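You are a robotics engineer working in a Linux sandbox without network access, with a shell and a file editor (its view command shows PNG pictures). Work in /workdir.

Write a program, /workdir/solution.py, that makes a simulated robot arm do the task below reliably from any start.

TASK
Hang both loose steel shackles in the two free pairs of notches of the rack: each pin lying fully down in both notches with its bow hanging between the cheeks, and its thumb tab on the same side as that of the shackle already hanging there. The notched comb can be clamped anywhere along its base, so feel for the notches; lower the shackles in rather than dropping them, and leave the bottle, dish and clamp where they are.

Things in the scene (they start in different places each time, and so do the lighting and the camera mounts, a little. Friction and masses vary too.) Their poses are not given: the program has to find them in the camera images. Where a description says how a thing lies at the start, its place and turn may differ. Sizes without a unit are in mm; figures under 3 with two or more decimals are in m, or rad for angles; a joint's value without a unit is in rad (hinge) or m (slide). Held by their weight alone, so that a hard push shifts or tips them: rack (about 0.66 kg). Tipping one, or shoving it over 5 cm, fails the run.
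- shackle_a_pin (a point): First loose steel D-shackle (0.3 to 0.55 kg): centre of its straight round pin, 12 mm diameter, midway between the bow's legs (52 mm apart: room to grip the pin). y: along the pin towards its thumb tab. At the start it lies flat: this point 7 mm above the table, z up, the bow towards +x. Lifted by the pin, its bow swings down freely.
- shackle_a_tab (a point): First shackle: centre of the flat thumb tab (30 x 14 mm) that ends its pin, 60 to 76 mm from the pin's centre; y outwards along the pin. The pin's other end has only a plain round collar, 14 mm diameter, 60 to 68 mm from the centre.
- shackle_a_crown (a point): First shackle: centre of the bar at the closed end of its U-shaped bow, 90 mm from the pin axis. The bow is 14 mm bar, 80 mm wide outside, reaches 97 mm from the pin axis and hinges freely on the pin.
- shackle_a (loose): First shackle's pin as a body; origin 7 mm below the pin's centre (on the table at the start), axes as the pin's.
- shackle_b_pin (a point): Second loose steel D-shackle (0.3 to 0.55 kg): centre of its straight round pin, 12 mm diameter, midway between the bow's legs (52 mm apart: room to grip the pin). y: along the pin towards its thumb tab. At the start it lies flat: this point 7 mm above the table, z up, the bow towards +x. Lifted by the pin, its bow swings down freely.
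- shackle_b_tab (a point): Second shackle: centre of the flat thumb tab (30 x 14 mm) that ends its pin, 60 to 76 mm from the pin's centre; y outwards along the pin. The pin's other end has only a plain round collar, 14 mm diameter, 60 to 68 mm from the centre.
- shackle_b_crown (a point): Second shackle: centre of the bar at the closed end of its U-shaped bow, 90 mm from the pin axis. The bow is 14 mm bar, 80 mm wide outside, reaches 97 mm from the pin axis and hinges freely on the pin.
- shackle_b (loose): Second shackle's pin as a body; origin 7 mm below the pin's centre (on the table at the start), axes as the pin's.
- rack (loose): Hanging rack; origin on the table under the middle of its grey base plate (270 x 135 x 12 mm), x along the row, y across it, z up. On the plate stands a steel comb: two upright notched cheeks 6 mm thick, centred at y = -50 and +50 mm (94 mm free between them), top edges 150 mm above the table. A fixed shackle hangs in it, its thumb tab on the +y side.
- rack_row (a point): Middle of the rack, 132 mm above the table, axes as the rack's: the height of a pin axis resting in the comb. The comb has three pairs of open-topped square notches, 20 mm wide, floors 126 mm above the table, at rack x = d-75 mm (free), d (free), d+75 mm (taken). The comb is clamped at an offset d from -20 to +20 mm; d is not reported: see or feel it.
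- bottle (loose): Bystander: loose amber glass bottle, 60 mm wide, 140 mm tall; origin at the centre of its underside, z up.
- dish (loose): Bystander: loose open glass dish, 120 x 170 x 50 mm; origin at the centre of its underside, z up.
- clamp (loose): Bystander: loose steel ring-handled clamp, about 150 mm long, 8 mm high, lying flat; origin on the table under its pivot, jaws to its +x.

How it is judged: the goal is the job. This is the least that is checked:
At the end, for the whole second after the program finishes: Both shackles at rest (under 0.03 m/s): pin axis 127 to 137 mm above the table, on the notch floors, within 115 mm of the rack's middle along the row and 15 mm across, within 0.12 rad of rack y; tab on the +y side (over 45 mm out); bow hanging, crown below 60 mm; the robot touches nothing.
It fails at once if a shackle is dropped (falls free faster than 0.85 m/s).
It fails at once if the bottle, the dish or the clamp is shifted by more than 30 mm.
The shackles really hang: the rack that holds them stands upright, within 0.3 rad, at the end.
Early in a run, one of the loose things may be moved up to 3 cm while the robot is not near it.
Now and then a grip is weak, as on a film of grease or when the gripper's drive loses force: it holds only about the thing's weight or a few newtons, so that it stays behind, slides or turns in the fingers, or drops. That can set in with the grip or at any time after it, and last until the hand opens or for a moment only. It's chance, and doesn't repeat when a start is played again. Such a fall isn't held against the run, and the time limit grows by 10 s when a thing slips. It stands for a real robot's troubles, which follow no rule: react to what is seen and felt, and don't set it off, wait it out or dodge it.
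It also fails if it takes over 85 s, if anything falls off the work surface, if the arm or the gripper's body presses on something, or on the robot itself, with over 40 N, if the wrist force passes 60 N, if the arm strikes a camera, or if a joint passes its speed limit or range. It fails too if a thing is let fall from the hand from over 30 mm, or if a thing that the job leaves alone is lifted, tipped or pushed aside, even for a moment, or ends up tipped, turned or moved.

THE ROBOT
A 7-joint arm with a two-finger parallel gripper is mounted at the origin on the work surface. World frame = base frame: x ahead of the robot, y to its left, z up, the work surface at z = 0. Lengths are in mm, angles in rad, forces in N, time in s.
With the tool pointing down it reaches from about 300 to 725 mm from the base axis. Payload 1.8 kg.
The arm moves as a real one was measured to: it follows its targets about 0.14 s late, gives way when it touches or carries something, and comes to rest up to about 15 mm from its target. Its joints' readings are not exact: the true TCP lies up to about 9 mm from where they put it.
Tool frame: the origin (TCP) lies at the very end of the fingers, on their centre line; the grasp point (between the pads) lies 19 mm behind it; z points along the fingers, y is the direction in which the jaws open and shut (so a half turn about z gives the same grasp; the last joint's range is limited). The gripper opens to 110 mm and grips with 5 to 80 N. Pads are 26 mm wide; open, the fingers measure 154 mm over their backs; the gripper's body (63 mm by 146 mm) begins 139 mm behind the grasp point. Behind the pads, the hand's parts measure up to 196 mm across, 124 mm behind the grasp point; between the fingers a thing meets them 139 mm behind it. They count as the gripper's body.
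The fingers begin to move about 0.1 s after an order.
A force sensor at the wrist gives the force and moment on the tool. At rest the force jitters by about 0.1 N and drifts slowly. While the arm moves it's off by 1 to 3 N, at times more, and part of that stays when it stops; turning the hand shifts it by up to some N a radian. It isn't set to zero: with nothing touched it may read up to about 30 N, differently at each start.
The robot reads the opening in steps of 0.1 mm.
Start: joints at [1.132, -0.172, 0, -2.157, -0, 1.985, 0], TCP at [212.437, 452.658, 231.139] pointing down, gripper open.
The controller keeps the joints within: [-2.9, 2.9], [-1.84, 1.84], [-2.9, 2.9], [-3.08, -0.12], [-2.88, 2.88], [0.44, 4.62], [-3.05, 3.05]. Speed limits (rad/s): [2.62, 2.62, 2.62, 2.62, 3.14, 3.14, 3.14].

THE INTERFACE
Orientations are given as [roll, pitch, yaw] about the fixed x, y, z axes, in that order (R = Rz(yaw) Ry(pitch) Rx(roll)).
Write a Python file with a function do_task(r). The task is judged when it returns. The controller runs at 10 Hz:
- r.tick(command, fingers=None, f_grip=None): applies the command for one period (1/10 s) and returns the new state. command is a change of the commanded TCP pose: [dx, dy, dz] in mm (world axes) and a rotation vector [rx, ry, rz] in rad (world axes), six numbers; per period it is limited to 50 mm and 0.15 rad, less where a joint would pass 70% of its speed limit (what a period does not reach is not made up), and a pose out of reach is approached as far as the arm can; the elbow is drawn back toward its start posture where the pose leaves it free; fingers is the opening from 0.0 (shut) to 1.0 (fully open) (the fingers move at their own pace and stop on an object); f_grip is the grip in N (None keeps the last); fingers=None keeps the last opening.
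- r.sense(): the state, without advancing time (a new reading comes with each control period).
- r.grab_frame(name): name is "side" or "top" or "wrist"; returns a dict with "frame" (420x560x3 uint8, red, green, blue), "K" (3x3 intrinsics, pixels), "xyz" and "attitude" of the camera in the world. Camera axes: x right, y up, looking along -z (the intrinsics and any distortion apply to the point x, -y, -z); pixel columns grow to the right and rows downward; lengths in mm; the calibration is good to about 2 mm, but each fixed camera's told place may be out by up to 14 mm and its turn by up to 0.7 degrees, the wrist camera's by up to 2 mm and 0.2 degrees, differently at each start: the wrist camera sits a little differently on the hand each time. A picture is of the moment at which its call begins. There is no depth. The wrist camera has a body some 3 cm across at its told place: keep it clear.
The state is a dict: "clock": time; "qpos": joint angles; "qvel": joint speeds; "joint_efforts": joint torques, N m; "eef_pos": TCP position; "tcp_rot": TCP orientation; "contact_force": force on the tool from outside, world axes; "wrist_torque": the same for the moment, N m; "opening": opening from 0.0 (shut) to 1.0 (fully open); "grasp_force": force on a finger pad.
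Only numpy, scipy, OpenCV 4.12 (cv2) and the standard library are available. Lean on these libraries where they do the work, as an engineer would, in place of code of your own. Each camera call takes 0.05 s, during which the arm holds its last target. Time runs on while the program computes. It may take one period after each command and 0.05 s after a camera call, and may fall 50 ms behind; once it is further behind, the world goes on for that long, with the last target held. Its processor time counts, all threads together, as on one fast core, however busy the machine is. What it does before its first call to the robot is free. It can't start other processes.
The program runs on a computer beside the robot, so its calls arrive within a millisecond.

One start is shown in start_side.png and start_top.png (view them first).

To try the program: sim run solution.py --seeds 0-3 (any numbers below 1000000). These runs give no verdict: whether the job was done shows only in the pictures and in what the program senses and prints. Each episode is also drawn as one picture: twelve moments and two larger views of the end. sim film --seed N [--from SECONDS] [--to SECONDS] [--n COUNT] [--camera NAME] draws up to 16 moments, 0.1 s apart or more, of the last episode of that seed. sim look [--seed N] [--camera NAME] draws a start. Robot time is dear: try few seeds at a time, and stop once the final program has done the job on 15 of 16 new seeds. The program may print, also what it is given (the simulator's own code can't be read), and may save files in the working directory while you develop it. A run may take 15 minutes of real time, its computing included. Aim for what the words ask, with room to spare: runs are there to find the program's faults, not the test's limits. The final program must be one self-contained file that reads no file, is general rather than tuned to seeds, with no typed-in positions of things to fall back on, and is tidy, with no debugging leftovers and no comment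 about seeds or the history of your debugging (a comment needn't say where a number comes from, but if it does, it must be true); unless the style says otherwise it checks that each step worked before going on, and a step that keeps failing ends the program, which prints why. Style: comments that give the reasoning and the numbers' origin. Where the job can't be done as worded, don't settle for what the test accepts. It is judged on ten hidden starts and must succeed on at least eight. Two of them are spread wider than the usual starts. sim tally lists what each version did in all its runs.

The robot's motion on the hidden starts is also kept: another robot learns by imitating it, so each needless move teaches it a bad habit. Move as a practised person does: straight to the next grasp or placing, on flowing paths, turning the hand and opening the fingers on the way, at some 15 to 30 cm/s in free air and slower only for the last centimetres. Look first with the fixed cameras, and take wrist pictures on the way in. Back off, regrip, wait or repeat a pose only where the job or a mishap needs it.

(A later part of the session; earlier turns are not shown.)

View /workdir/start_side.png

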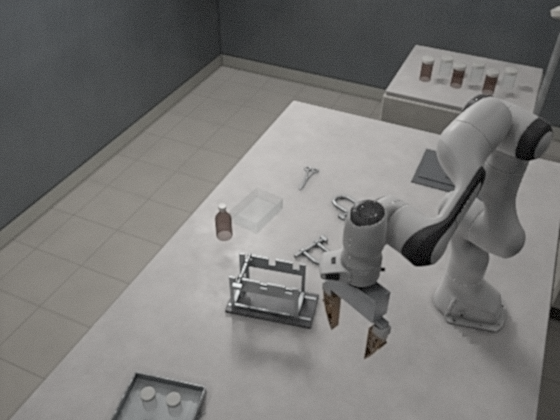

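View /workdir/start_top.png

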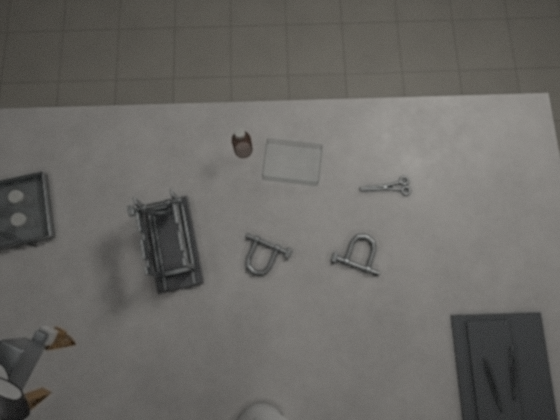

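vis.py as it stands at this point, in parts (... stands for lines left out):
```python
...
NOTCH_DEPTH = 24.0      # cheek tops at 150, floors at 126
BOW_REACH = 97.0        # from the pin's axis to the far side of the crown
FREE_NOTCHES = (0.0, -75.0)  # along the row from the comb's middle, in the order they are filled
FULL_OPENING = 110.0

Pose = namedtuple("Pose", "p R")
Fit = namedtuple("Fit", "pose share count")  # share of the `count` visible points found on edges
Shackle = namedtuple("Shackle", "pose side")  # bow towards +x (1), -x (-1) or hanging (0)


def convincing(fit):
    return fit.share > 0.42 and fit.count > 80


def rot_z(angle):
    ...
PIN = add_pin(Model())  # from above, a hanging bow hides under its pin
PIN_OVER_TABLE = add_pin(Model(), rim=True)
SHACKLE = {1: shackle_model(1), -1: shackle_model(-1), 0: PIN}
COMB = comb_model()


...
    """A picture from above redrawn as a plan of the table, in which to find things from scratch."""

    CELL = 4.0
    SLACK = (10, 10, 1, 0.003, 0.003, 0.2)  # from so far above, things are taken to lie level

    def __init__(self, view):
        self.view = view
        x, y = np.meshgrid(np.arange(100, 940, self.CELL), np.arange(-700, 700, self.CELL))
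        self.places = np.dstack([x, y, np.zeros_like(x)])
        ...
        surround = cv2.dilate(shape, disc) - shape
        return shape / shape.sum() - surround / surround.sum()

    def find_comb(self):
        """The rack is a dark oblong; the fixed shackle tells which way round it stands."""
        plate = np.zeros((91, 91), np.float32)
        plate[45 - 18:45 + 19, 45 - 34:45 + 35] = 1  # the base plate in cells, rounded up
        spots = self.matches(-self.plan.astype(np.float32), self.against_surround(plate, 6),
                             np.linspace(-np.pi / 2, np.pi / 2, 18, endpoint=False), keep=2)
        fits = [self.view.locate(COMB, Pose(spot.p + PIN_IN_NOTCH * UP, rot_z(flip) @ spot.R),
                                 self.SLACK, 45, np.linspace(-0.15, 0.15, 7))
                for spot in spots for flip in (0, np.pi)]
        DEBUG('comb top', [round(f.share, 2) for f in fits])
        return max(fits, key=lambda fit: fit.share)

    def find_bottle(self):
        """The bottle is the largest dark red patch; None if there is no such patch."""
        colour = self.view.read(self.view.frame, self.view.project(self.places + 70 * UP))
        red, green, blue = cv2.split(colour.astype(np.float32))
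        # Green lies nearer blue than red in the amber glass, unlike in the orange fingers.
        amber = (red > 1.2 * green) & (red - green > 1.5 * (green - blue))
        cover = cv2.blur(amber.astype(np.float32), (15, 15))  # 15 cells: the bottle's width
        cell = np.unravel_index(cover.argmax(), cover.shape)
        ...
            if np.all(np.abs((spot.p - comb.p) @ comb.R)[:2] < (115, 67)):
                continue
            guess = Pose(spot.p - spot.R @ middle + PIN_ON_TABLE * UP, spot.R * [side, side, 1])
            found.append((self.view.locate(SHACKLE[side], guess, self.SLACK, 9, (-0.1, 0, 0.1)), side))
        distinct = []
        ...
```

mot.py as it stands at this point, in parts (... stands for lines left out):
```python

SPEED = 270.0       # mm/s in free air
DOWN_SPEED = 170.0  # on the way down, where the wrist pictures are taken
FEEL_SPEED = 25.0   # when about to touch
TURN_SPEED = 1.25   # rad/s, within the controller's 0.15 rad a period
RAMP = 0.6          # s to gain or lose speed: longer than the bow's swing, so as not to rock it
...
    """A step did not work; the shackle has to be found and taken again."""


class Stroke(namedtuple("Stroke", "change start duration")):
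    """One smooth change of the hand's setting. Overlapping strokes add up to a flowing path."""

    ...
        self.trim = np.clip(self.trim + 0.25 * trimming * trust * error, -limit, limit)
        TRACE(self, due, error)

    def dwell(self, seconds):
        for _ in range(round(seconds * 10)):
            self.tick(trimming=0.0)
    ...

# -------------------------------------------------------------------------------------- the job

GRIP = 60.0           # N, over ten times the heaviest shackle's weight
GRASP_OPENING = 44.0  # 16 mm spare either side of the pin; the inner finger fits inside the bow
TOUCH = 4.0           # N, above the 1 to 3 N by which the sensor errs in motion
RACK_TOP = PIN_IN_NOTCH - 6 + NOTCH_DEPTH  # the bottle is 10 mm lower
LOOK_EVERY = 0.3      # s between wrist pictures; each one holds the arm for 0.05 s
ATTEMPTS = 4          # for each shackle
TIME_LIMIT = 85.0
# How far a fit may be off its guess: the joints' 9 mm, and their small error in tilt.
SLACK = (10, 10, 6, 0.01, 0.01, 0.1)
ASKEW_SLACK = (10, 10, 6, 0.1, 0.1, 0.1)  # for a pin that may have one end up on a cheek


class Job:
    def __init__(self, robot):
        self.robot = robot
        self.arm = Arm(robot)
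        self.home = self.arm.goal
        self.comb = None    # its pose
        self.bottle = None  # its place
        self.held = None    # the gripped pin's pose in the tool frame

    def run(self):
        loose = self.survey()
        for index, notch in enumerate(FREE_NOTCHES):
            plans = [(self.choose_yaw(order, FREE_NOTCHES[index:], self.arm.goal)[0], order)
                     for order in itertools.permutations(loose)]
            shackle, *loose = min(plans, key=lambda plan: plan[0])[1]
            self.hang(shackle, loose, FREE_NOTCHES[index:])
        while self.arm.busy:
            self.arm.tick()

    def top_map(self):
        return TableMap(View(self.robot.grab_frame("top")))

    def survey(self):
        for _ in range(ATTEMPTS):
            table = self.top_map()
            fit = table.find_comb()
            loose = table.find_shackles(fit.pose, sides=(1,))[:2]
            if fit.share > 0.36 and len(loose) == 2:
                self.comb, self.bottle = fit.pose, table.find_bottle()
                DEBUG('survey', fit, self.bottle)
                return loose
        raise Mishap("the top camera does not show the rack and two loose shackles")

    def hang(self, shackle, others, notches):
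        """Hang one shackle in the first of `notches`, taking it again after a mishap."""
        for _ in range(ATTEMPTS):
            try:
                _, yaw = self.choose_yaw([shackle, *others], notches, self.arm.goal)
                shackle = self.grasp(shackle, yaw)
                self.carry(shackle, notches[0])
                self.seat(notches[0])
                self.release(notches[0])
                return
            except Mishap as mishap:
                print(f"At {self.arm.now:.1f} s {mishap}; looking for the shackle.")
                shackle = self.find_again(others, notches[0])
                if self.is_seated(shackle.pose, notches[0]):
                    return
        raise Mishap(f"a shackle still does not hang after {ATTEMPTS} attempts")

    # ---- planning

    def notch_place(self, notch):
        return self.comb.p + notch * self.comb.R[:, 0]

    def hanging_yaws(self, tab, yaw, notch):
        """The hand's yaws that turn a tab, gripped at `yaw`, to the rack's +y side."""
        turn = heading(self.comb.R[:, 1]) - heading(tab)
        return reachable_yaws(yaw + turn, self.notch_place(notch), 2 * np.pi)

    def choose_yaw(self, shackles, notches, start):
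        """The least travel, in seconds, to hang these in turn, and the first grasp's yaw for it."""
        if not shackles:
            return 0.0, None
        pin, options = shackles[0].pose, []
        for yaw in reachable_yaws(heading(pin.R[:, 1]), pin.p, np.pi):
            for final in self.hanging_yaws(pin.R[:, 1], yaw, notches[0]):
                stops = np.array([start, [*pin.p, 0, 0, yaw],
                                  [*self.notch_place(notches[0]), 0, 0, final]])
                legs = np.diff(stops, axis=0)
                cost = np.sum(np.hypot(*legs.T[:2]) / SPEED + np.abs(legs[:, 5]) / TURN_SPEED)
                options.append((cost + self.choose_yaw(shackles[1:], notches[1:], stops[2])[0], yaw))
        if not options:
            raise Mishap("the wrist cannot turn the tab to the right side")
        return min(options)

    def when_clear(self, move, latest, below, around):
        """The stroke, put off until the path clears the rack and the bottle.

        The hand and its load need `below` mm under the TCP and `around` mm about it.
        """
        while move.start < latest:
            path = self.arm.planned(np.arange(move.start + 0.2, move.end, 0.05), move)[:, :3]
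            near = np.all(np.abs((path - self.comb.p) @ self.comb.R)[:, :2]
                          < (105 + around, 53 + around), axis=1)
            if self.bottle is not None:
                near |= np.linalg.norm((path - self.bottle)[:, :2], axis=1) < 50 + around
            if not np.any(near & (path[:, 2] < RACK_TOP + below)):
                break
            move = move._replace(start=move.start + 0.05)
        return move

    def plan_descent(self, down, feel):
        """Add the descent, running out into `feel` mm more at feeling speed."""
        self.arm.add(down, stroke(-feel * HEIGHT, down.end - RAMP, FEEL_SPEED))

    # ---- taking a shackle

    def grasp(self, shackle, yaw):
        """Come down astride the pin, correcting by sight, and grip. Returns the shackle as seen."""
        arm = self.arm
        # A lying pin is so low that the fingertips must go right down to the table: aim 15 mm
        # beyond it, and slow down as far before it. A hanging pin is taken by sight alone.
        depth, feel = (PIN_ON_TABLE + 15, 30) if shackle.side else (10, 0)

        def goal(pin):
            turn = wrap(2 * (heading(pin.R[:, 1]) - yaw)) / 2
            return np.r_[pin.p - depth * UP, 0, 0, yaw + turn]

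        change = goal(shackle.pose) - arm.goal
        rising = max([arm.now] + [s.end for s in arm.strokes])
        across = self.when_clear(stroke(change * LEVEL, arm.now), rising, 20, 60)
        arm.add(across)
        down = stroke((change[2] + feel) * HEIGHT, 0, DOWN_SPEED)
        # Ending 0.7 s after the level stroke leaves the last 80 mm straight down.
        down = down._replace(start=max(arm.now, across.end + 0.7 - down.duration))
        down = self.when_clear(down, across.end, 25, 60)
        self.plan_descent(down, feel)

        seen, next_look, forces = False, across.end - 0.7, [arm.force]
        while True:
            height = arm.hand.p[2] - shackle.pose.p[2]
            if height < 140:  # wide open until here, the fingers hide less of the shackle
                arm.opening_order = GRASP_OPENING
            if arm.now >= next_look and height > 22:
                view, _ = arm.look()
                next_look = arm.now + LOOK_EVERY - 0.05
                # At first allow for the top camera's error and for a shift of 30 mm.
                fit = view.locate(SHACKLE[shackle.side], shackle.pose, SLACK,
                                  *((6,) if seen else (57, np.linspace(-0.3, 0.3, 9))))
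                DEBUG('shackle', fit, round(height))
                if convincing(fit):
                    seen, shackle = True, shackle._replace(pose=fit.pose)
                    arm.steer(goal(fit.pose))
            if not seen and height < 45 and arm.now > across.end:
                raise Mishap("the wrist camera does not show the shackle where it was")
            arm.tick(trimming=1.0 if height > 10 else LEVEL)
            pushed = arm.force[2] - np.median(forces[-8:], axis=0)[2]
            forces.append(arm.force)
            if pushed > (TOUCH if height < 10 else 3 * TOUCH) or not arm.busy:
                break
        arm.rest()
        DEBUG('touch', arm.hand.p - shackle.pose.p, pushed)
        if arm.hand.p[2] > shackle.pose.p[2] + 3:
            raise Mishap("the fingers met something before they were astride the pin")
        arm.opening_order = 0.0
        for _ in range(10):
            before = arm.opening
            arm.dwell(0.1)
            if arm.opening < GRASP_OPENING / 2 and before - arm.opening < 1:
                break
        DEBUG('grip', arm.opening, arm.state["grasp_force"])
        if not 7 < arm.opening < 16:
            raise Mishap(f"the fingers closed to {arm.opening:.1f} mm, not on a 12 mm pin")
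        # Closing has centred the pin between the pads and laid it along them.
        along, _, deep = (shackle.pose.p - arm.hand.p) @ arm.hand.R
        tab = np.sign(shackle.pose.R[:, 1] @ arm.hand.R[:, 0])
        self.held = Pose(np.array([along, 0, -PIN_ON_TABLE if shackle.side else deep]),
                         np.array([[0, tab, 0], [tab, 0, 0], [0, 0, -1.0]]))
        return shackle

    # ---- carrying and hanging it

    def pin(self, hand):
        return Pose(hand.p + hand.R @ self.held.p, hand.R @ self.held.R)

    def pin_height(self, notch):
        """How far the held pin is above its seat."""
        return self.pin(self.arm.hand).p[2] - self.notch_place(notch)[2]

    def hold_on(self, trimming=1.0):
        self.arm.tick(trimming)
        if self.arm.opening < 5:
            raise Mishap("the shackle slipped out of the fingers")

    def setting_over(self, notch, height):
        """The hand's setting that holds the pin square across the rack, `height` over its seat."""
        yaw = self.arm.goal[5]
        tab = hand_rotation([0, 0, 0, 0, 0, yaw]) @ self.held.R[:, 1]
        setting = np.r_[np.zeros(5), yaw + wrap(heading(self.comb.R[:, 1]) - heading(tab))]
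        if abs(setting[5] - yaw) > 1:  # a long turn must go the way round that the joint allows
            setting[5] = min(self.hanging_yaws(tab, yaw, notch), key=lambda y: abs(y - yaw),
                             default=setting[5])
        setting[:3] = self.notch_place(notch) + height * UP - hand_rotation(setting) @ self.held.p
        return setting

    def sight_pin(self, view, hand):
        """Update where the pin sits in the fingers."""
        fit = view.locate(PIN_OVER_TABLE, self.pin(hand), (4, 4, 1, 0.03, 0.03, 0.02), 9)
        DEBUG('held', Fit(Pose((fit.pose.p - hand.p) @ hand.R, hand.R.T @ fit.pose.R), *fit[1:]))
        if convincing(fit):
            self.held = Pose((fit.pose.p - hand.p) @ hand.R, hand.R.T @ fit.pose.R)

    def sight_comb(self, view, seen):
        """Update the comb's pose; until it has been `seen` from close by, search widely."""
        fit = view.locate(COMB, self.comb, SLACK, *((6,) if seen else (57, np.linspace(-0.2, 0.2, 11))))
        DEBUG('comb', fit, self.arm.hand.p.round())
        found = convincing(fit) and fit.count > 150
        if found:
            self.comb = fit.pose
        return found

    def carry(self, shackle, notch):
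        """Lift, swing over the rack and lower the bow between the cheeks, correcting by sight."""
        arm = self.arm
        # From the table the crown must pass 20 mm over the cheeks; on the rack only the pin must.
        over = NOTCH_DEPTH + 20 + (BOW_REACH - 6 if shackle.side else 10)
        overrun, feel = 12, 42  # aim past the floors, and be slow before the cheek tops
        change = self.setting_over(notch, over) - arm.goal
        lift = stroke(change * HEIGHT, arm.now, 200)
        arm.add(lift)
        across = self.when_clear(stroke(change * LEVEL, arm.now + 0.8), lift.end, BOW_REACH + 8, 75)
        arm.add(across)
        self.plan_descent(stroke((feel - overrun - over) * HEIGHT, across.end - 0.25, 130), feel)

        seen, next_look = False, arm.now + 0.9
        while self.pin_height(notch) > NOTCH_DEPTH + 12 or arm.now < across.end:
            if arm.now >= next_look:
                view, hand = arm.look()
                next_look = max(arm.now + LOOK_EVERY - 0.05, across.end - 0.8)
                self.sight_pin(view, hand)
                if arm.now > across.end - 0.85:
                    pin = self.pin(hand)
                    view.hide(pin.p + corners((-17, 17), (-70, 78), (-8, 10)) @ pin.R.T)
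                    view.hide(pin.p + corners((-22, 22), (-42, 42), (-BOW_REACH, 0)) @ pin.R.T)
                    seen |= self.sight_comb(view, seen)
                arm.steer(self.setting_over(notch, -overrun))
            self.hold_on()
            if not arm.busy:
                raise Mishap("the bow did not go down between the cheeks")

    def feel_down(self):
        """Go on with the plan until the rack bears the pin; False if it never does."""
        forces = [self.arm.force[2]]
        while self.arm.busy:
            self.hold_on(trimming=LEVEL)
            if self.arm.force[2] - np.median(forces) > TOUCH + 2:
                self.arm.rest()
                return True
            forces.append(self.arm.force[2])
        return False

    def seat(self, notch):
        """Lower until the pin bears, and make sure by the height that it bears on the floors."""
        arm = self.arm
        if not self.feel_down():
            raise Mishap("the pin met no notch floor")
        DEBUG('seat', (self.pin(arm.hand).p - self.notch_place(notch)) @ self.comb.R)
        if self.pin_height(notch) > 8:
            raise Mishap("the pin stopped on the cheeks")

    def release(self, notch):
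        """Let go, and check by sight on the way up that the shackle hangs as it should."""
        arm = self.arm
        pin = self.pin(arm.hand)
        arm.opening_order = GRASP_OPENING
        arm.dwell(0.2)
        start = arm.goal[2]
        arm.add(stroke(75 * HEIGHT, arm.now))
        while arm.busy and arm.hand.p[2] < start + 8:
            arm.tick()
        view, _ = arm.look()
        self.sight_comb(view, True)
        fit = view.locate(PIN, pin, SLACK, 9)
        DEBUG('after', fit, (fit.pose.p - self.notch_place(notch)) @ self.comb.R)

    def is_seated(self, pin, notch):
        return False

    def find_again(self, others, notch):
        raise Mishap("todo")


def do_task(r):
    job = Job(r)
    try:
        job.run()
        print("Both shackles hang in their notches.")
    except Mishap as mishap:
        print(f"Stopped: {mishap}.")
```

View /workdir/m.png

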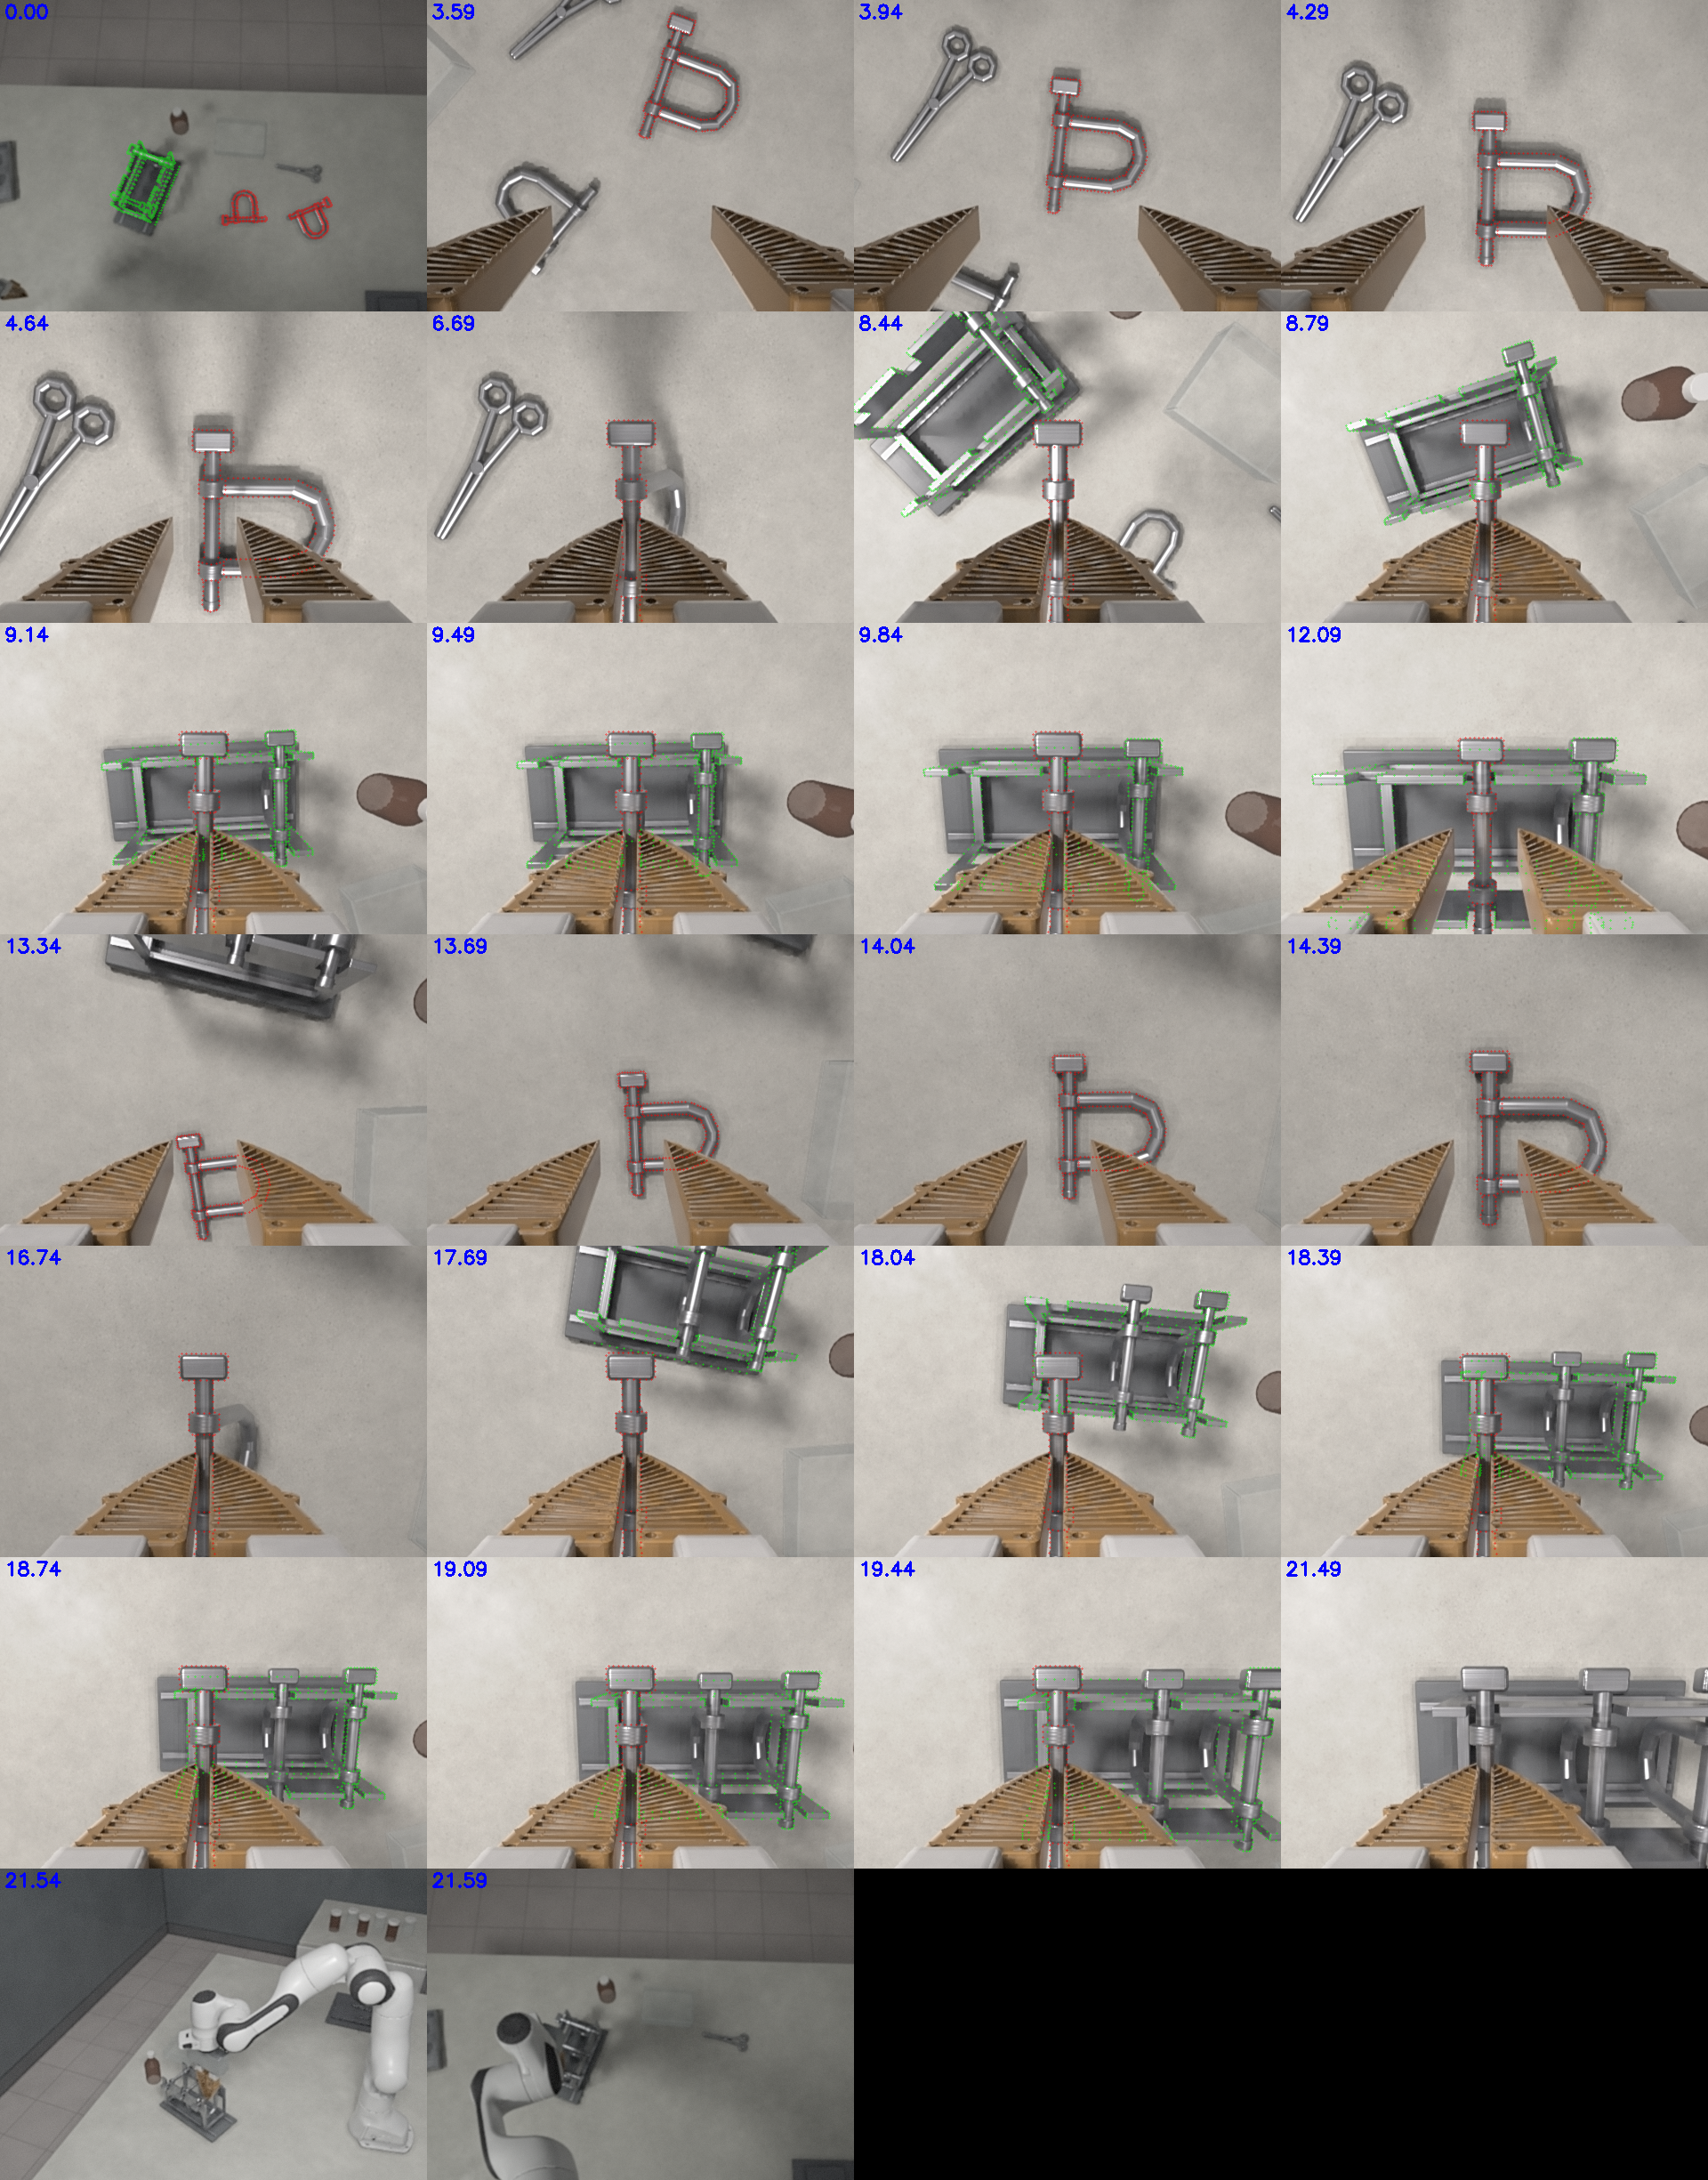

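```bash
cd /workdir; python3 - <<'E'
def rep(a,b):
    global s
    assert a in s,a
    s=s.replace(a,b)
s=open('vis.py').read()
rep('''def convincing(fit):
    return fit.share > 0.42 and fit.count > 80
''','''def convincing(fit, share=0.35, count=80):
    return fit.share > share and fit.count > count
''')
rep('''        amber = (red > 1.2 * green) & (red - green > 1.5 * (green - blue))''','''        red, blue = (c * np.median(green) / np.median(c) for c in (red, blue))
        amber = (red > 1.15 * green) & (red - green > 1.5 * (green - blue))''')
rep('''        # Green lies nearer blue than red in the amber glass, unlike in the orange fingers.
''','''        # With the table taken as grey, green lies nearer blue than red in the amber glass,
        # unlike in the orange fingers.
''')
rep('''    SLACK = (10, 10, 1, 0.003, 0.003, 0.2)  # from so far above, things are taken to lie level

    def __init__(self, view):
        self.view = view''','''
    def __init__(self, view, slack):
        self.view, self.slack = view, slack''')
s=s.replace('self.SLACK','self.slack')
rep('''FULL_OPENING = 110.0
''','''FULL_OPENING = 110.0

# How far a fit may plausibly be off its guess in x, y, z and in the turns about them.
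FAR_SLACK = (10, 10, 1, 0.003, 0.003, 0.2)  # a fixed camera cannot judge height or tilt
SLACK = (10, 10, 6, 0.01, 0.01, 0.1)        # the wrist camera sees the joints' errors in both
ASKEW_SLACK = (10, 10, 6, 0.08, 0.08, 0.1)  # a fallen shackle may rest on something
GRIP_SLACK = (4, 4, 1, 0.03, 0.03, 0.02)    # the pads leave a pin little play
''')
a=s.index('    def find_comb');b=s.index('        plate = np.zeros')
s=s[:a]+'''    def find_comb(self, side_view):
        """The rack is a dark oblong. Only the fixed shackle tells which way round it stands,
        so the side camera has a vote in that too."""
'''+s[b:]
rep('''        DEBUG('comb top', [round(f.share, 2) for f in fits])
        return max(fits, key=lambda fit: fit.share)''','''        fits = sorted(fits, key=lambda fit: -fit.share)[:2]
        votes = [side_view.locate(COMB, fit.pose, self.slack, 60).share for fit in fits]
        DEBUG('combtop', [round(f.share, 2) for f in fits], np.array(votes) * 100)
        return fits[np.argmax([fit.share + vote for fit, vote in zip(fits, votes)])]''')
open('vis.py','w').write(s)

s=open('mot.py').read()
rep("FEEL_SPEED = 25.0","FEEL_SPEED = 30.0")
rep('''class Stroke(''','''class Failure(Exception):
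    """The job cannot go on."""


class Stroke(''')
rep('''    def dwell(self''','''    def finish(self):
        while self.busy:
            self.tick()

    def dwell(self''')
s=s[:s.index('GRIP = 60.0')]+'''GRIP = 60.0           # N, over ten times the heaviest shackle's weight
GRASP_OPENING = 44.0  # 16 mm spare either side of the pin; the inner finger fits inside the bow
ON_PIN = (4.0, 15.0)  # the 12 mm pin reads 8 mm under the full grip, as the fingers bend (measured)
SAG = 6.0             # mm by which a shackle's weight pulls the arm down (measured)
RACK_TOP = 150.0      # the bottle is 10 mm lower
LOOK_EVERY = 0.25     # s at least between wrist pictures; each one holds the arm for 0.05 s
OVERRUN = 16.0        # aim this far past a contact: the arm yields some 2 mm a newton (measured)
ATTEMPTS = 4          # at any one step


def agree(a, b):
    """Whether two sightings are of the same place, given the joints' errors between them."""
    return np.linalg.norm(a.p - b.p) < 5


class Job:
    def __init__(self, robot):
        self.robot = robot
        self.arm = Arm(robot)
        self.home = self.arm.goal
        self.free = list(FREE_NOTCHES)
        self.comb = None    # its pose
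        self.bottle = None  # its place
        self.held = None    # the gripped pin's pose in the tool frame

    def run(self):
        loose = self.survey()
        while loose:
            shackle, *loose = min(itertools.permutations(loose), key=lambda order: self.choose_yaw(
                order, self.free, self.arm.goal)[0])
            self.free.remove(self.hang(shackle, loose))
        self.arm.finish()

    def top_map(self):
        return TableMap(View(self.robot.grab_frame("top")), FAR_SLACK)

    def survey(self):
        """Find the rack and the bottle with the fixed cameras, and return the loose shackles."""
        for _ in range(ATTEMPTS):
            table = self.top_map()
            fit = table.find_comb(View(self.robot.grab_frame("side")))
            loose = table.find_shackles(fit.pose, sides=(1,))[:2]
            if convincing(fit) and len(loose) == 2:
                self.comb, self.bottle = fit.pose, table.find_bottle()
                DEBUG('survey', fit, self.bottle)
                return loose
        raise Failure("the top camera does not show the rack and two loose shackles")

    def hang(self, shackle, others):
        """Hang one shackle, taking it again after a mishap. Returns the notch it hangs in."""
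        for _ in range(ATTEMPTS):
            try:
                _, yaw = self.choose_yaw([shackle, *others], self.free, self.arm.goal)
                shackle = self.reach(shackle, yaw)
                self.grip(shackle)
                self.carry(shackle)
                self.seat()
                return self.release()
            except Mishap as mishap:
                print(f"At {self.arm.now:.1f} s {mishap}; looking for the shackle.")
                shackle = self.find_again(others)
                notch = self.notch_holding(shackle.pose)
                if notch is not None:
                    return notch
        raise Failure(f"a shackle still does not hang after {ATTEMPTS} attempts")

    # ---- planning

    def notch_place(self, notch):
        return self.comb.p + notch * self.comb.R[:, 0]

    def over_rack(self, places, margin):
        local = (places - self.comb.p) @ self.comb.R
        return np.all(np.abs(local[..., :2]) < (105 + margin, 53 + margin), axis=-1)

    def hanging_yaws(self, tab, yaw, notch):
        """The hand's yaws that turn a tab, gripped at `yaw`, to the rack's +y side."""
        turn = heading(self.comb.R[:, 1]) - heading(tab)
        return reachable_yaws(yaw + turn, self.notch_place(notch), 2 * np.pi)

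    def choose_yaw(self, shackles, notches, start):
        """The least travel, in seconds, to hang these in turn, and the first grasp's yaw for it."""
        if not shackles:
            return 0.0, None
        pin, options = shackles[0].pose, []
        for yaw in reachable_yaws(heading(pin.R[:, 1]), pin.p, np.pi):
            for final in self.hanging_yaws(pin.R[:, 1], yaw, notches[0]):
                stops = np.array([start, [*pin.p, 0, 0, yaw],
                                  [*self.notch_place(notches[0]), 0, 0, final]])
                legs = np.diff(stops, axis=0)
                cost = np.sum(np.hypot(*legs.T[:2]) / SPEED + np.abs(legs[:, 5]) / TURN_SPEED)
                options.append((cost + self.choose_yaw(shackles[1:], notches[1:], stops[2])[0], yaw))
        if not options:
            raise Failure("the wrist cannot turn the tab to the right side")
        return min(options)

    def when_clear(self, move, latest, below, around):
        """The stroke, put off until the path clears the rack and the bottle.

        The hand and its load need `below` mm under the TCP and `around` mm about it.
        """
        while move.start < latest:
            path = self.arm.planned(np.arange(move.start + 0.2, move.end, 0.05), move)[:, :3]
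            near = self.over_rack(path, around)
            if self.bottle is not None:  # 60: its radius, and as much for the error in its place
                near |= np.linalg.norm((path - self.bottle)[:, :2], axis=1) < 60 + around
            if not np.any(near & (path[:, 2] < RACK_TOP + below)):
                break
            move = move._replace(start=move.start + 0.05)
        return move

    def plan_descent(self, down, feel):
        """Add the descent, running out into `feel` mm more at feeling speed."""
        self.arm.add(down, stroke(-feel * HEIGHT, down.end - RAMP, FEEL_SPEED))

    # ---- taking a shackle

    def reach(self, shackle, yaw):
        """Come down astride the pin, correcting by sight. Returns the shackle as last seen."""
        arm = self.arm
        # A lying pin is so low that the fingertips must go right down to the table, slowly for
        # the last 14 mm. A hanging pin is taken 10 mm up the pads, by sight alone.
        depth, feel = (PIN_ON_TABLE + OVERRUN, OVERRUN + 14) if shackle.side else (10, 0)

        def goal(pin):
            turn = wrap(2 * (heading(pin.R[:, 1]) - yaw)) / 2
            return np.r_[pin.p - depth * UP, 0, 0, yaw + turn]

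        change = goal(shackle.pose) - arm.goal
        risen = max([arm.now] + [s.end for s in arm.strokes])
        across = self.when_clear(stroke(change * LEVEL, arm.now), risen, 20, 60)
        arm.add(across)
        down = stroke((change[2] + feel) * HEIGHT, 0, DOWN_SPEED)
        # Ending 0.7 s after the level stroke leaves about the last 80 mm straight down.
        down = down._replace(start=max(arm.now, across.end + 0.7 - down.duration))
        self.plan_descent(self.when_clear(down, across.end, 25, 90), feel)

        seen, sure, next_look, forces = False, False, across.end - 0.7, [arm.force[2]]
        while arm.busy:
            height = arm.hand.p[2] - shackle.pose.p[2]
            if height < 190:  # before the fingers pass the rack's top; wide, they hide less
                arm.opening_order = GRASP_OPENING
            if arm.now >= next_look and height > 22:
                view, _ = arm.look()
                next_look = arm.now + LOOK_EVERY
                fit = view.locate(SHACKLE[shackle.side], shackle.pose, SLACK,
                                  *(NARROW if sure or not shackle.side else WIDE))
                DEBUG('shackle', fit, round(height))
                if convincing(fit, count=80 if shackle.side else 40):
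                    seen, sure = True, seen and agree(fit.pose, shackle.pose)
                    shackle = shackle._replace(pose=fit.pose)
                    arm.steer(goal(fit.pose))
            if not seen and height < 60:
                raise Mishap("the wrist camera does not show the shackle where it was")
            arm.tick(trimming=1.0 if height > 5 else LEVEL)
            # The sensor errs by 1 to 3 N in motion, at times by more while the arm is fast.
            if arm.force[2] - np.median(forces[-8:]) > (3 if height < 3 else 10):
                break
            forces.append(arm.force[2])
        arm.rest()
        DEBUG('touch', (arm.hand.p - shackle.pose.p) @ shackle.pose.R, arm.force[2] - np.median(forces[-8:]))
        if arm.hand.p[2] > shackle.pose.p[2] + 3:
            raise Mishap("the fingers met something before they were astride the pin")
        return shackle

    def grip(self, shackle):
        arm = self.arm
        arm.opening_order = 0.0
        for _ in range(10):  # closing takes 0.3 s (measured)
            arm.dwell(0.1)
            if arm.opening < ON_PIN[1]:
                break
        DEBUG('grip', arm.opening, arm.state["grasp_force"])
        if not ON_PIN[0] < arm.opening < ON_PIN[1]:
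            raise Mishap(f"the fingers closed to {arm.opening:.1f} mm, so not on the pin")
        # Closing has centred the pin between the pads and laid it along them.
        along, _, deep = (shackle.pose.p - arm.hand.p) @ arm.hand.R
        if shackle.side and deep > -2 * PIN_ON_TABLE:  # flat on the table: touch knows best
            deep = -PIN_ON_TABLE
        tab = np.sign(shackle.pose.R[:, 1] @ arm.hand.R[:, 0])
        self.held = Pose(np.array([along, 0, deep]), np.array([[0, tab, 0], [tab, 0, 0], [0, 0, -1]]))

    # ---- carrying and hanging it

    def pin(self, hand):
        return Pose(hand.p + hand.R @ self.held.p, hand.R @ self.held.R)

    def pin_height(self):
        """How far the held pin is above its seat."""
        return self.pin(self.arm.hand).p[2] - self.notch_place(self.free[0])[2]

    def hold_on(self, trimming=1.0):
        self.arm.tick(trimming)
        if self.arm.opening < ON_PIN[0]:
            raise Mishap("the shackle slipped out of the fingers")

    def setting_over(self, height):
        """The hand's setting that holds the pin square across the rack, `height` over its seat."""
        yaw, notch = self.arm.goal[5], self.free[0]
        tab = hand_rotation([0, 0, 0, 0, 0, yaw]) @ self.held.R[:, 1]
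        setting = np.r_[np.zeros(5), yaw + wrap(heading(self.comb.R[:, 1]) - heading(tab))]
        # The turn has to go the way round that the last joint allows.
        setting[5] = next(iter(self.hanging_yaws(tab, yaw, notch)), setting[5])
        setting[:3] = self.notch_place(notch) + height * UP - hand_rotation(setting) @ self.held.p
        return setting

    def sight_pin(self, view, hand):
        """Update where the pin sits in the fingers, then blank the shackle out of the view."""
        fit = view.locate(PIN_OVER_TABLE, self.pin(hand), GRIP_SLACK, 9)
        DEBUG('held', Fit(Pose((fit.pose.p - hand.p) @ hand.R, hand.R.T @ fit.pose.R), *fit[1:]))
        if convincing(fit, 0.5, 25):  # the fingers hide all but one end
            self.held = Pose((fit.pose.p - hand.p) @ hand.R, hand.R.T @ fit.pose.R)
        pin = self.pin(hand)
        view.hide(pin.p + PIN_BOX @ pin.R.T)
        view.hide(pin.p + corners((-22, 22), (-42, 42), (-BOW_REACH, 0)) @ pin.R.T)

    def sight_comb(self, view, search):
        """Update the comb's pose; False if this view does not show it well."""
        fit = view.locate(COMB, self.comb, SLACK, *search)
        DEBUG('comb', fit, self.arm.hand.p.round())
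        found = convincing(fit, 0.48, 150)
        if found:
            self.comb = fit.pose
        return found

    def carry(self, shackle):
        """Lift, swing over the rack and lower the bow between the cheeks, correcting by sight."""
        arm = self.arm
        # From the table the crown must pass 20 mm over the cheeks; on the rack only the pin must.
        over = RACK_TOP - PIN_IN_NOTCH + 20 + (BOW_REACH if shackle.side else 16)
        feel = OVERRUN + NOTCH_DEPTH + 6  # slow from 6 mm above the notch's mouth
        change = self.setting_over(over) - arm.goal
        arm.trim[2] += SAG
        lift = stroke(change * HEIGHT, arm.now, 200)
        arm.add(lift)
        # After 0.8 s of lifting the crown has left the table and can sweep nothing along.
        across = self.when_clear(stroke(change * LEVEL, min(arm.now + 0.8, lift.end)), lift.end,
                                 BOW_REACH + 8, 90)
        arm.add(across)
        self.plan_descent(stroke((feel - OVERRUN - over) * HEIGHT, across.end - 0.25, 130), feel)

        seen, sure, next_look = False, False, arm.now + 1.1
        while arm.now < across.end or (arm.busy and self.pin_height() > NOTCH_DEPTH + 12):
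            if arm.now >= next_look:
                view, hand = arm.look()
                next_look = max(arm.now + LOOK_EVERY, across.end - 0.8)  # the rack comes in sight
                self.sight_pin(view, hand)
                before = self.comb
                if arm.now > across.end - 0.8 and self.sight_comb(view, NARROW if sure else WIDE):
                    seen, sure = True, seen and agree(self.comb, before)
                arm.steer(self.setting_over(-OVERRUN))
                if not seen and arm.now > across.end:
                    raise Failure("the wrist camera does not show the rack where it was")
            self.hold_on()

    def feel_down(self):
        """Go on down until the rack bears the pin."""
        arm = self.arm
        forces, heights = [arm.force[2]], [self.pin_height()]
        while arm.busy:
            self.hold_on(trimming=LEVEL)
            # 2.5 N is most of the lightest shackle's weight. Short of the floors the hand must
            # have stopped too, or the pin is only brushing a notch's side.
            height, borne = self.pin_height(), arm.force[2] - np.median(forces[:8])
            if borne > 2.5 and (height < 3 or heights[-1] - height < 0.7):
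                break
            forces.append(arm.force[2])
            heights.append(height)
        arm.rest()
        DEBUG('seat', (self.pin(arm.hand).p - self.notch_place(self.free[0])) @ self.comb.R, arm.force[2] - np.median(forces[:8]))

    def seat(self):
        """Lower the pin onto the notch floors. If it stops on the cheeks, feel along the row."""
        arm = self.arm
        self.feel_down()
        # The pin has 8 mm of play in a notch, so probes 6 mm apart cannot step over it.
        offsets = [0, 6, -6, 12, -12]
        while self.pin_height() > NOTCH_DEPTH / 2:
            if not offsets:
                raise Failure("the pin keeps stopping on top of the cheeks")
            print(f"At {arm.now:.1f} s the pin stopped short of the floors; feeling for the notch.")
            arm.steer(arm.goal + (NOTCH_DEPTH + 12 - min(self.pin_height(), NOTCH_DEPTH)) * HEIGHT)
            while arm.busy:
                self.hold_on()
            view, hand = arm.look()
            self.sight_pin(view, hand)
            self.sight_comb(view, WIDE)
            change = self.setting_over(-OVERRUN) - arm.goal
            change[:3] += offsets.pop(0) * self.comb.R[:, 0]
            across = stroke(change * LEVEL, arm.now)
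            arm.add(across, stroke(change * HEIGHT, across.end, FEEL_SPEED))
            self.feel_down()
        if self.pin_height() < -NOTCH_DEPTH / 2:
            raise Failure("the pin met no notch floor, so letting go would drop it")

    def notch_holding(self, pin):
        """The free notch in which this pin lies with both ends down and its tab to +y, if any."""
        place, axis = (pin.p - self.comb.p) @ self.comb.R, pin.R[:, 1] @ self.comb.R
        ends = place + np.outer((-50, 50), axis)
        for notch in self.free:
            # 4 mm of play along the row and 7 across, plus 3 for sight; half the notch's depth.
            if np.all(np.abs(ends - [(notch, -50, 0), (notch, 50, 0)]) < (7, 10, NOTCH_DEPTH / 2)):
                return notch
        return None

    def release(self):
        """Let go, and check on the way up that the shackle has stayed in its notch."""
        arm = self.arm
        pin = self.pin(arm.hand)
        arm.opening_order = GRASP_OPENING
        arm.trim[2] -= SAG
        for _ in range(10):
            arm.dwell(0.1)
            if arm.opening > ON_PIN[1] + 5:
                break
        else:
            raise Failure("the fingers do not open")
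        arm.add(stroke(75 * HEIGHT, arm.now))  # fingertips to 50 mm above the cheeks
        while arm.busy and arm.hand.p[2] < pin.p[2] + 5:
            arm.tick()
        view, _ = arm.look()
        self.sight_comb(view, NARROW)
        fit = view.locate(PIN, pin, SLACK, *NARROW)
        DEBUG('after', fit, (fit.pose.p - self.notch_place(self.free[0])) @ self.comb.R)
        notch = self.notch_holding(fit.pose) if convincing(fit, count=40) else None
        if notch is None:
            raise Mishap("the released pin is not seen in its notch")
        return notch

    # ---- after a mishap

    def find_again(self, others):
        """Look for a lost shackle: from just above, then from higher, then with the arm aside."""
        arm = self.arm
        arm.brake()
        arm.opening_order = GRASP_OPENING
        arm.dwell(0.3)
        high = RACK_TOP + 80
        if arm.goal[2] < 70:  # it has probably just stayed behind
            view = self.look_from(arm.goal * LEVEL + 90 * HEIGHT)
            found = self.find_on_table(TableMap(view, SLACK), others)
            if found and np.linalg.norm((found.pose.p - arm.hand.p)[:2]) < 60:
                return found
        view = self.look_from(arm.goal * LEVEL + max(high, arm.goal[2]) * HEIGHT)
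        self.sight_comb(view, WIDE)  # a falling shackle can shift the rack
        found = (self.find_on_table(TableMap(view, ASKEW_SLACK), others)
                 or self.find_on_table(self.top_map(), others) or self.find_on_rack(view))
        if not found:
            view = self.look_from(np.r_[self.notch_place(self.free[0])[:2], arm.goal[2:]])
            self.sight_comb(view, WIDE)
            found = self.find_on_table(TableMap(view, ASKEW_SLACK), others) or self.find_on_rack(view)
        if not found:
            arm.steer(self.home)  # where the arm hides nothing from the top camera
            arm.finish()
            found = self.find_on_table(self.top_map(), others)
        if not found:
            raise Failure("no camera shows the lost shackle in a place where it can be gripped")
        return found

    def look_from(self, setting):
        arm = self.arm
        arm.steer(setting)
        while arm.busy:
            if arm.hand.p[2] > RACK_TOP + 30:  # clear of everything, so open wide to see more
                arm.opening_order = FULL_OPENING
            arm.tick()
        return arm.look()[0]

    def find_on_table(self, table, others):
        """The clearest lying shackle that is none of the `others`, if there is one."""
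        found = table.find_shackles(self.comb, sides=(1, -1))
        for other in others:
            gaps = [np.linalg.norm(f.pose.p - other.pose.p) for f in found]
            if gaps and min(gaps) < WIDE[0]:
                del found[np.argmin(gaps)]
        return found[0] if found else None

    def find_on_rack(self, view):
        """The shackle whose pin lies across the cheeks, in a notch or on top, if there is one."""
        for taken in {75.0, *FREE_NOTCHES} - set(self.free):
            view.hide(self.notch_place(taken) + PIN_BOX @ self.comb.R.T)
        fits = [view.locate(PIN, Pose(self.notch_place(x) + height * UP, self.comb.R), ASKEW_SLACK,
                            30, np.linspace(-0.4, 0.4, 11))
                for x in (-75, -25, 25, 75) for height in (0, NOTCH_DEPTH)]
        fit = max(fits, key=lambda f: f.share * np.sqrt(f.count))
        DEBUG('again', fit, (fit.pose.p - self.comb.p) @ self.comb.R)
        return Shackle(fit.pose, 0) if convincing(fit, 0.5, 50) else None


def do_task(r):
    try:
        Job(r).run()
        print("Both shackles hang in their notches.")
    except Failure as failure:
        print(f"Stopped: {failure}.")
'''
open('mot.py','w').write(s)
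s=open('vis.py').read()
rep('''
Pose = namedtuple''','''# Reach and turns of a search about a guess. The wide one covers the top camera's error, up to
# some 30 mm, and a thing having been moved by as much again.
WIDE = (60, np.linspace(-0.36, 0.36, 13))
NARROW = (6, (0.0,))

Pose = namedtuple''')
rep("COMB = comb_model()","PIN_BOX = corners((-17, 17), (-70, 78), (-8, 10))  # encloses the pin, its tab and the eyes\nCOMB = comb_model()")
open('vis.py','w').write(s)
E
sed -i "s/'again')/'again','combtop','survey','shackles')/" wrap.py
(cat vis.py mot.py wrap.py; echo VERBOSE=0) > dev.py; sim run dev.py --seeds 1-4
```

```text
seed 1: ran (24.75 s, 0.3 s of it while the program computed)
  peaks (forces smoothed over 0.04 s; joint_speed as a share of its limit): {'wrist_N': 9.39, 'joint_speed': 0.51}
  printed:
    Both shackles hang in their notches.
    tag 332518
    0.26 combtop [(0.49), (0.37)] [55.1 46.1]
    0.35 shackles [((0.52), 221, 1, ([504., -94.,   7.])), ((0.45), 220, 1, ([ 446., -394.,    7.])), ((0.25), 221, 1, ([ 689., -341.,    7.])), ((0.22), 220, 1, ([ 448., -386.,    7.]))]
    0.35 survey [614.1 303.9 131.9] [ 0.    -0.     0.312] sh=0.49 n=508 [784.  96.   0.]
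    4.35 touch [-1.4  1.  -7.8] 4.59
    4.65 grip 7.97 61.80
    10.35 seat [-3.9 -0.2 -0.8] 10.65
    11.10 after [627.5 294.2 139.3] [0.012 0.01  0.322] sh=0.44 n=72 [-5.3 -0.9  1.4]
    15.50 touch [ 3.2 -1.5 -9.3] 7.67
    15.80 grip 7.97 61.89
    22.05 seat [ 1.5 -2.5 -1. ] 4.58
    22.80 after [564.1 271.2 137.6] [-0.002 -0.004  0.322] sh=0.56 n=87 [ 2.  -2.7 -0.1]
seed 2: ran (23.48 s, 0.38 s of it while the program computed)
  peaks (forces smoothed over 0.04 s; joint_speed as a share of its limit): {'wrist_N': 8.85, 'joint_speed': 0.5}
  printed:
    Both shackles hang in their notches.
    tag 337350
    0.25 combtop [(0.45), (0.41)] [44.5 41.1]
    0.38 shackles [((0.65), 221, 1, ([523., -65.,   7.])), ((0.62), 221, 1, ([ 538., -259.,    7.])), ((0.24), 221, 1, ([610., 303.,   7.])), ((0.24), 221, 1, ([ 542., -223.,    7.]))]
    0.38 survey [657.  235.5 132.1] [-0.001  0.    -0.291] sh=0.45 n=499 [820.  88.   0.]
    4.88 touch [ 2.5 -0.7 -7.2] 9.62
    5.18 grip 7.97 63.76
    10.73 seat [-2.9 -2.3 -0.5] 3.98
    11.38 after [655.5 262.6 138.2] [-0.064 -0.007 -0.289] sh=0.65 n=102 [-2.5 -1.8  0.7]
    14.38 touch [ 1.2  0.5 -5.8] 7.61
    14.68 grip 7.97 60.00
    20.78 seat [-3.5 -3.1  2.6] 5.85
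    21.53 after [591.2 282.9 136. ] [-0.004  0.002 -0.282] sh=0.66 n=88 [ 4.2 -2.9 -1.7]
seed 3: ran (22.97 s, 0.42 s of it while the program computed)
  peaks (forces smoothed over 0.04 s; joint_speed as a share of its limit): {'wrist_N': 7.86, 'joint_speed': 0.56}
  printed:
    Both shackles hang in their notches.
    tag 365324
    0.26 combtop [(0.49), (0.44)] [54.9 45.4]
    0.38 shackles [((0.53), 221, 1, ([542., -43.,   7.])), ((0.44), 221, 1, ([ 532., -374.,    7.])), ((0.26), 221, 1, ([ 714., -379.,    7.])), ((0.25), 221, 1, ([542., -43.,   7.]))]
    0.38 survey [599.6 229.  132.1] [-0.001  0.     0.06 ] sh=0.49 n=498 [824.  36.   0.]
    5.28 touch [-4.3  0.  -8.1] 6.39
    5.58 grip 7.97 62.05
    11.72 seat [ 0.7 -1.2 -2.2] 10.48
    12.47 after [605.4 241.9 136.2] [ 0.01  -0.003  0.052] sh=0.64 n=89 [ 1.5 -0.4 -2.1]
    15.38 touch [-0.8  0.4 -9.5] 6.86
    15.68 grip 7.97 60.00
    20.27 seat [-1.6 -0.7 -0.6] 9.11
    21.02 after [532.9 236.7 140.9] [0.01  0.003 0.058] sh=0.67 n=87 [ 4.1 -1.4  3.1]
seed 4: ran (23.32 s, 0.37 s of it while the program computed)
  peaks (forces smoothed over 0.04 s; joint_speed as a share of its limit): {'wrist_N': 12.9, 'joint_speed': 0.56}
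  printed:
    Both shackles hang in their notches.
    tag 350848
    0.26 combtop [(0.55), (0.46)] [49.1 42.9]
    0.37 shackles [((0.6), 221, 1, ([ 500., -107.,    7.])), ((0.59), 221, 1, ([ 427., -256.,    7.])), ((0.22), 221, 1, ([ 737., -359.,    7.])), ((0.22), 221, 1, ([480., -77.,   7.]))]
    0.37 survey [591.5 266.2 131.9] [-0.    -0.    -0.304] sh=0.55 n=515 [760.  24.   0.]
    4.67 touch [-0.1  6.4 -3.2] 15.19
    4.97 grip 7.97 63.32
    11.27 seat [-0.4 -0.1  0.9] 9.94
    12.02 after [602.6 270.5 138.3] [-0.001 -0.002 -0.306] sh=0.67 n=99 [0.3 0.4 2.3]
    15.32 touch [ 1.3 -2.  -7.7] 6.28
    15.62 grip 4.73 60.00
    20.62 seat [ 1.7 -0.3  0.4] 4.50
    21.37 after [532.2 291.4 134.4] [ 0.007 -0.007 -0.292] sh=0.68 n=85 [ 2.  -0.1 -1.3]
seed 1 drawn, picture: /workdir/pics/film_8_1.png
seed 2 drawn, picture: /workdir/pics/film_8_2.png
seed 3 drawn, picture: /workdir/pics/film_8_3.png
seed 4 drawn, picture: /workdir/pics/film_8_4.png
4 run
```

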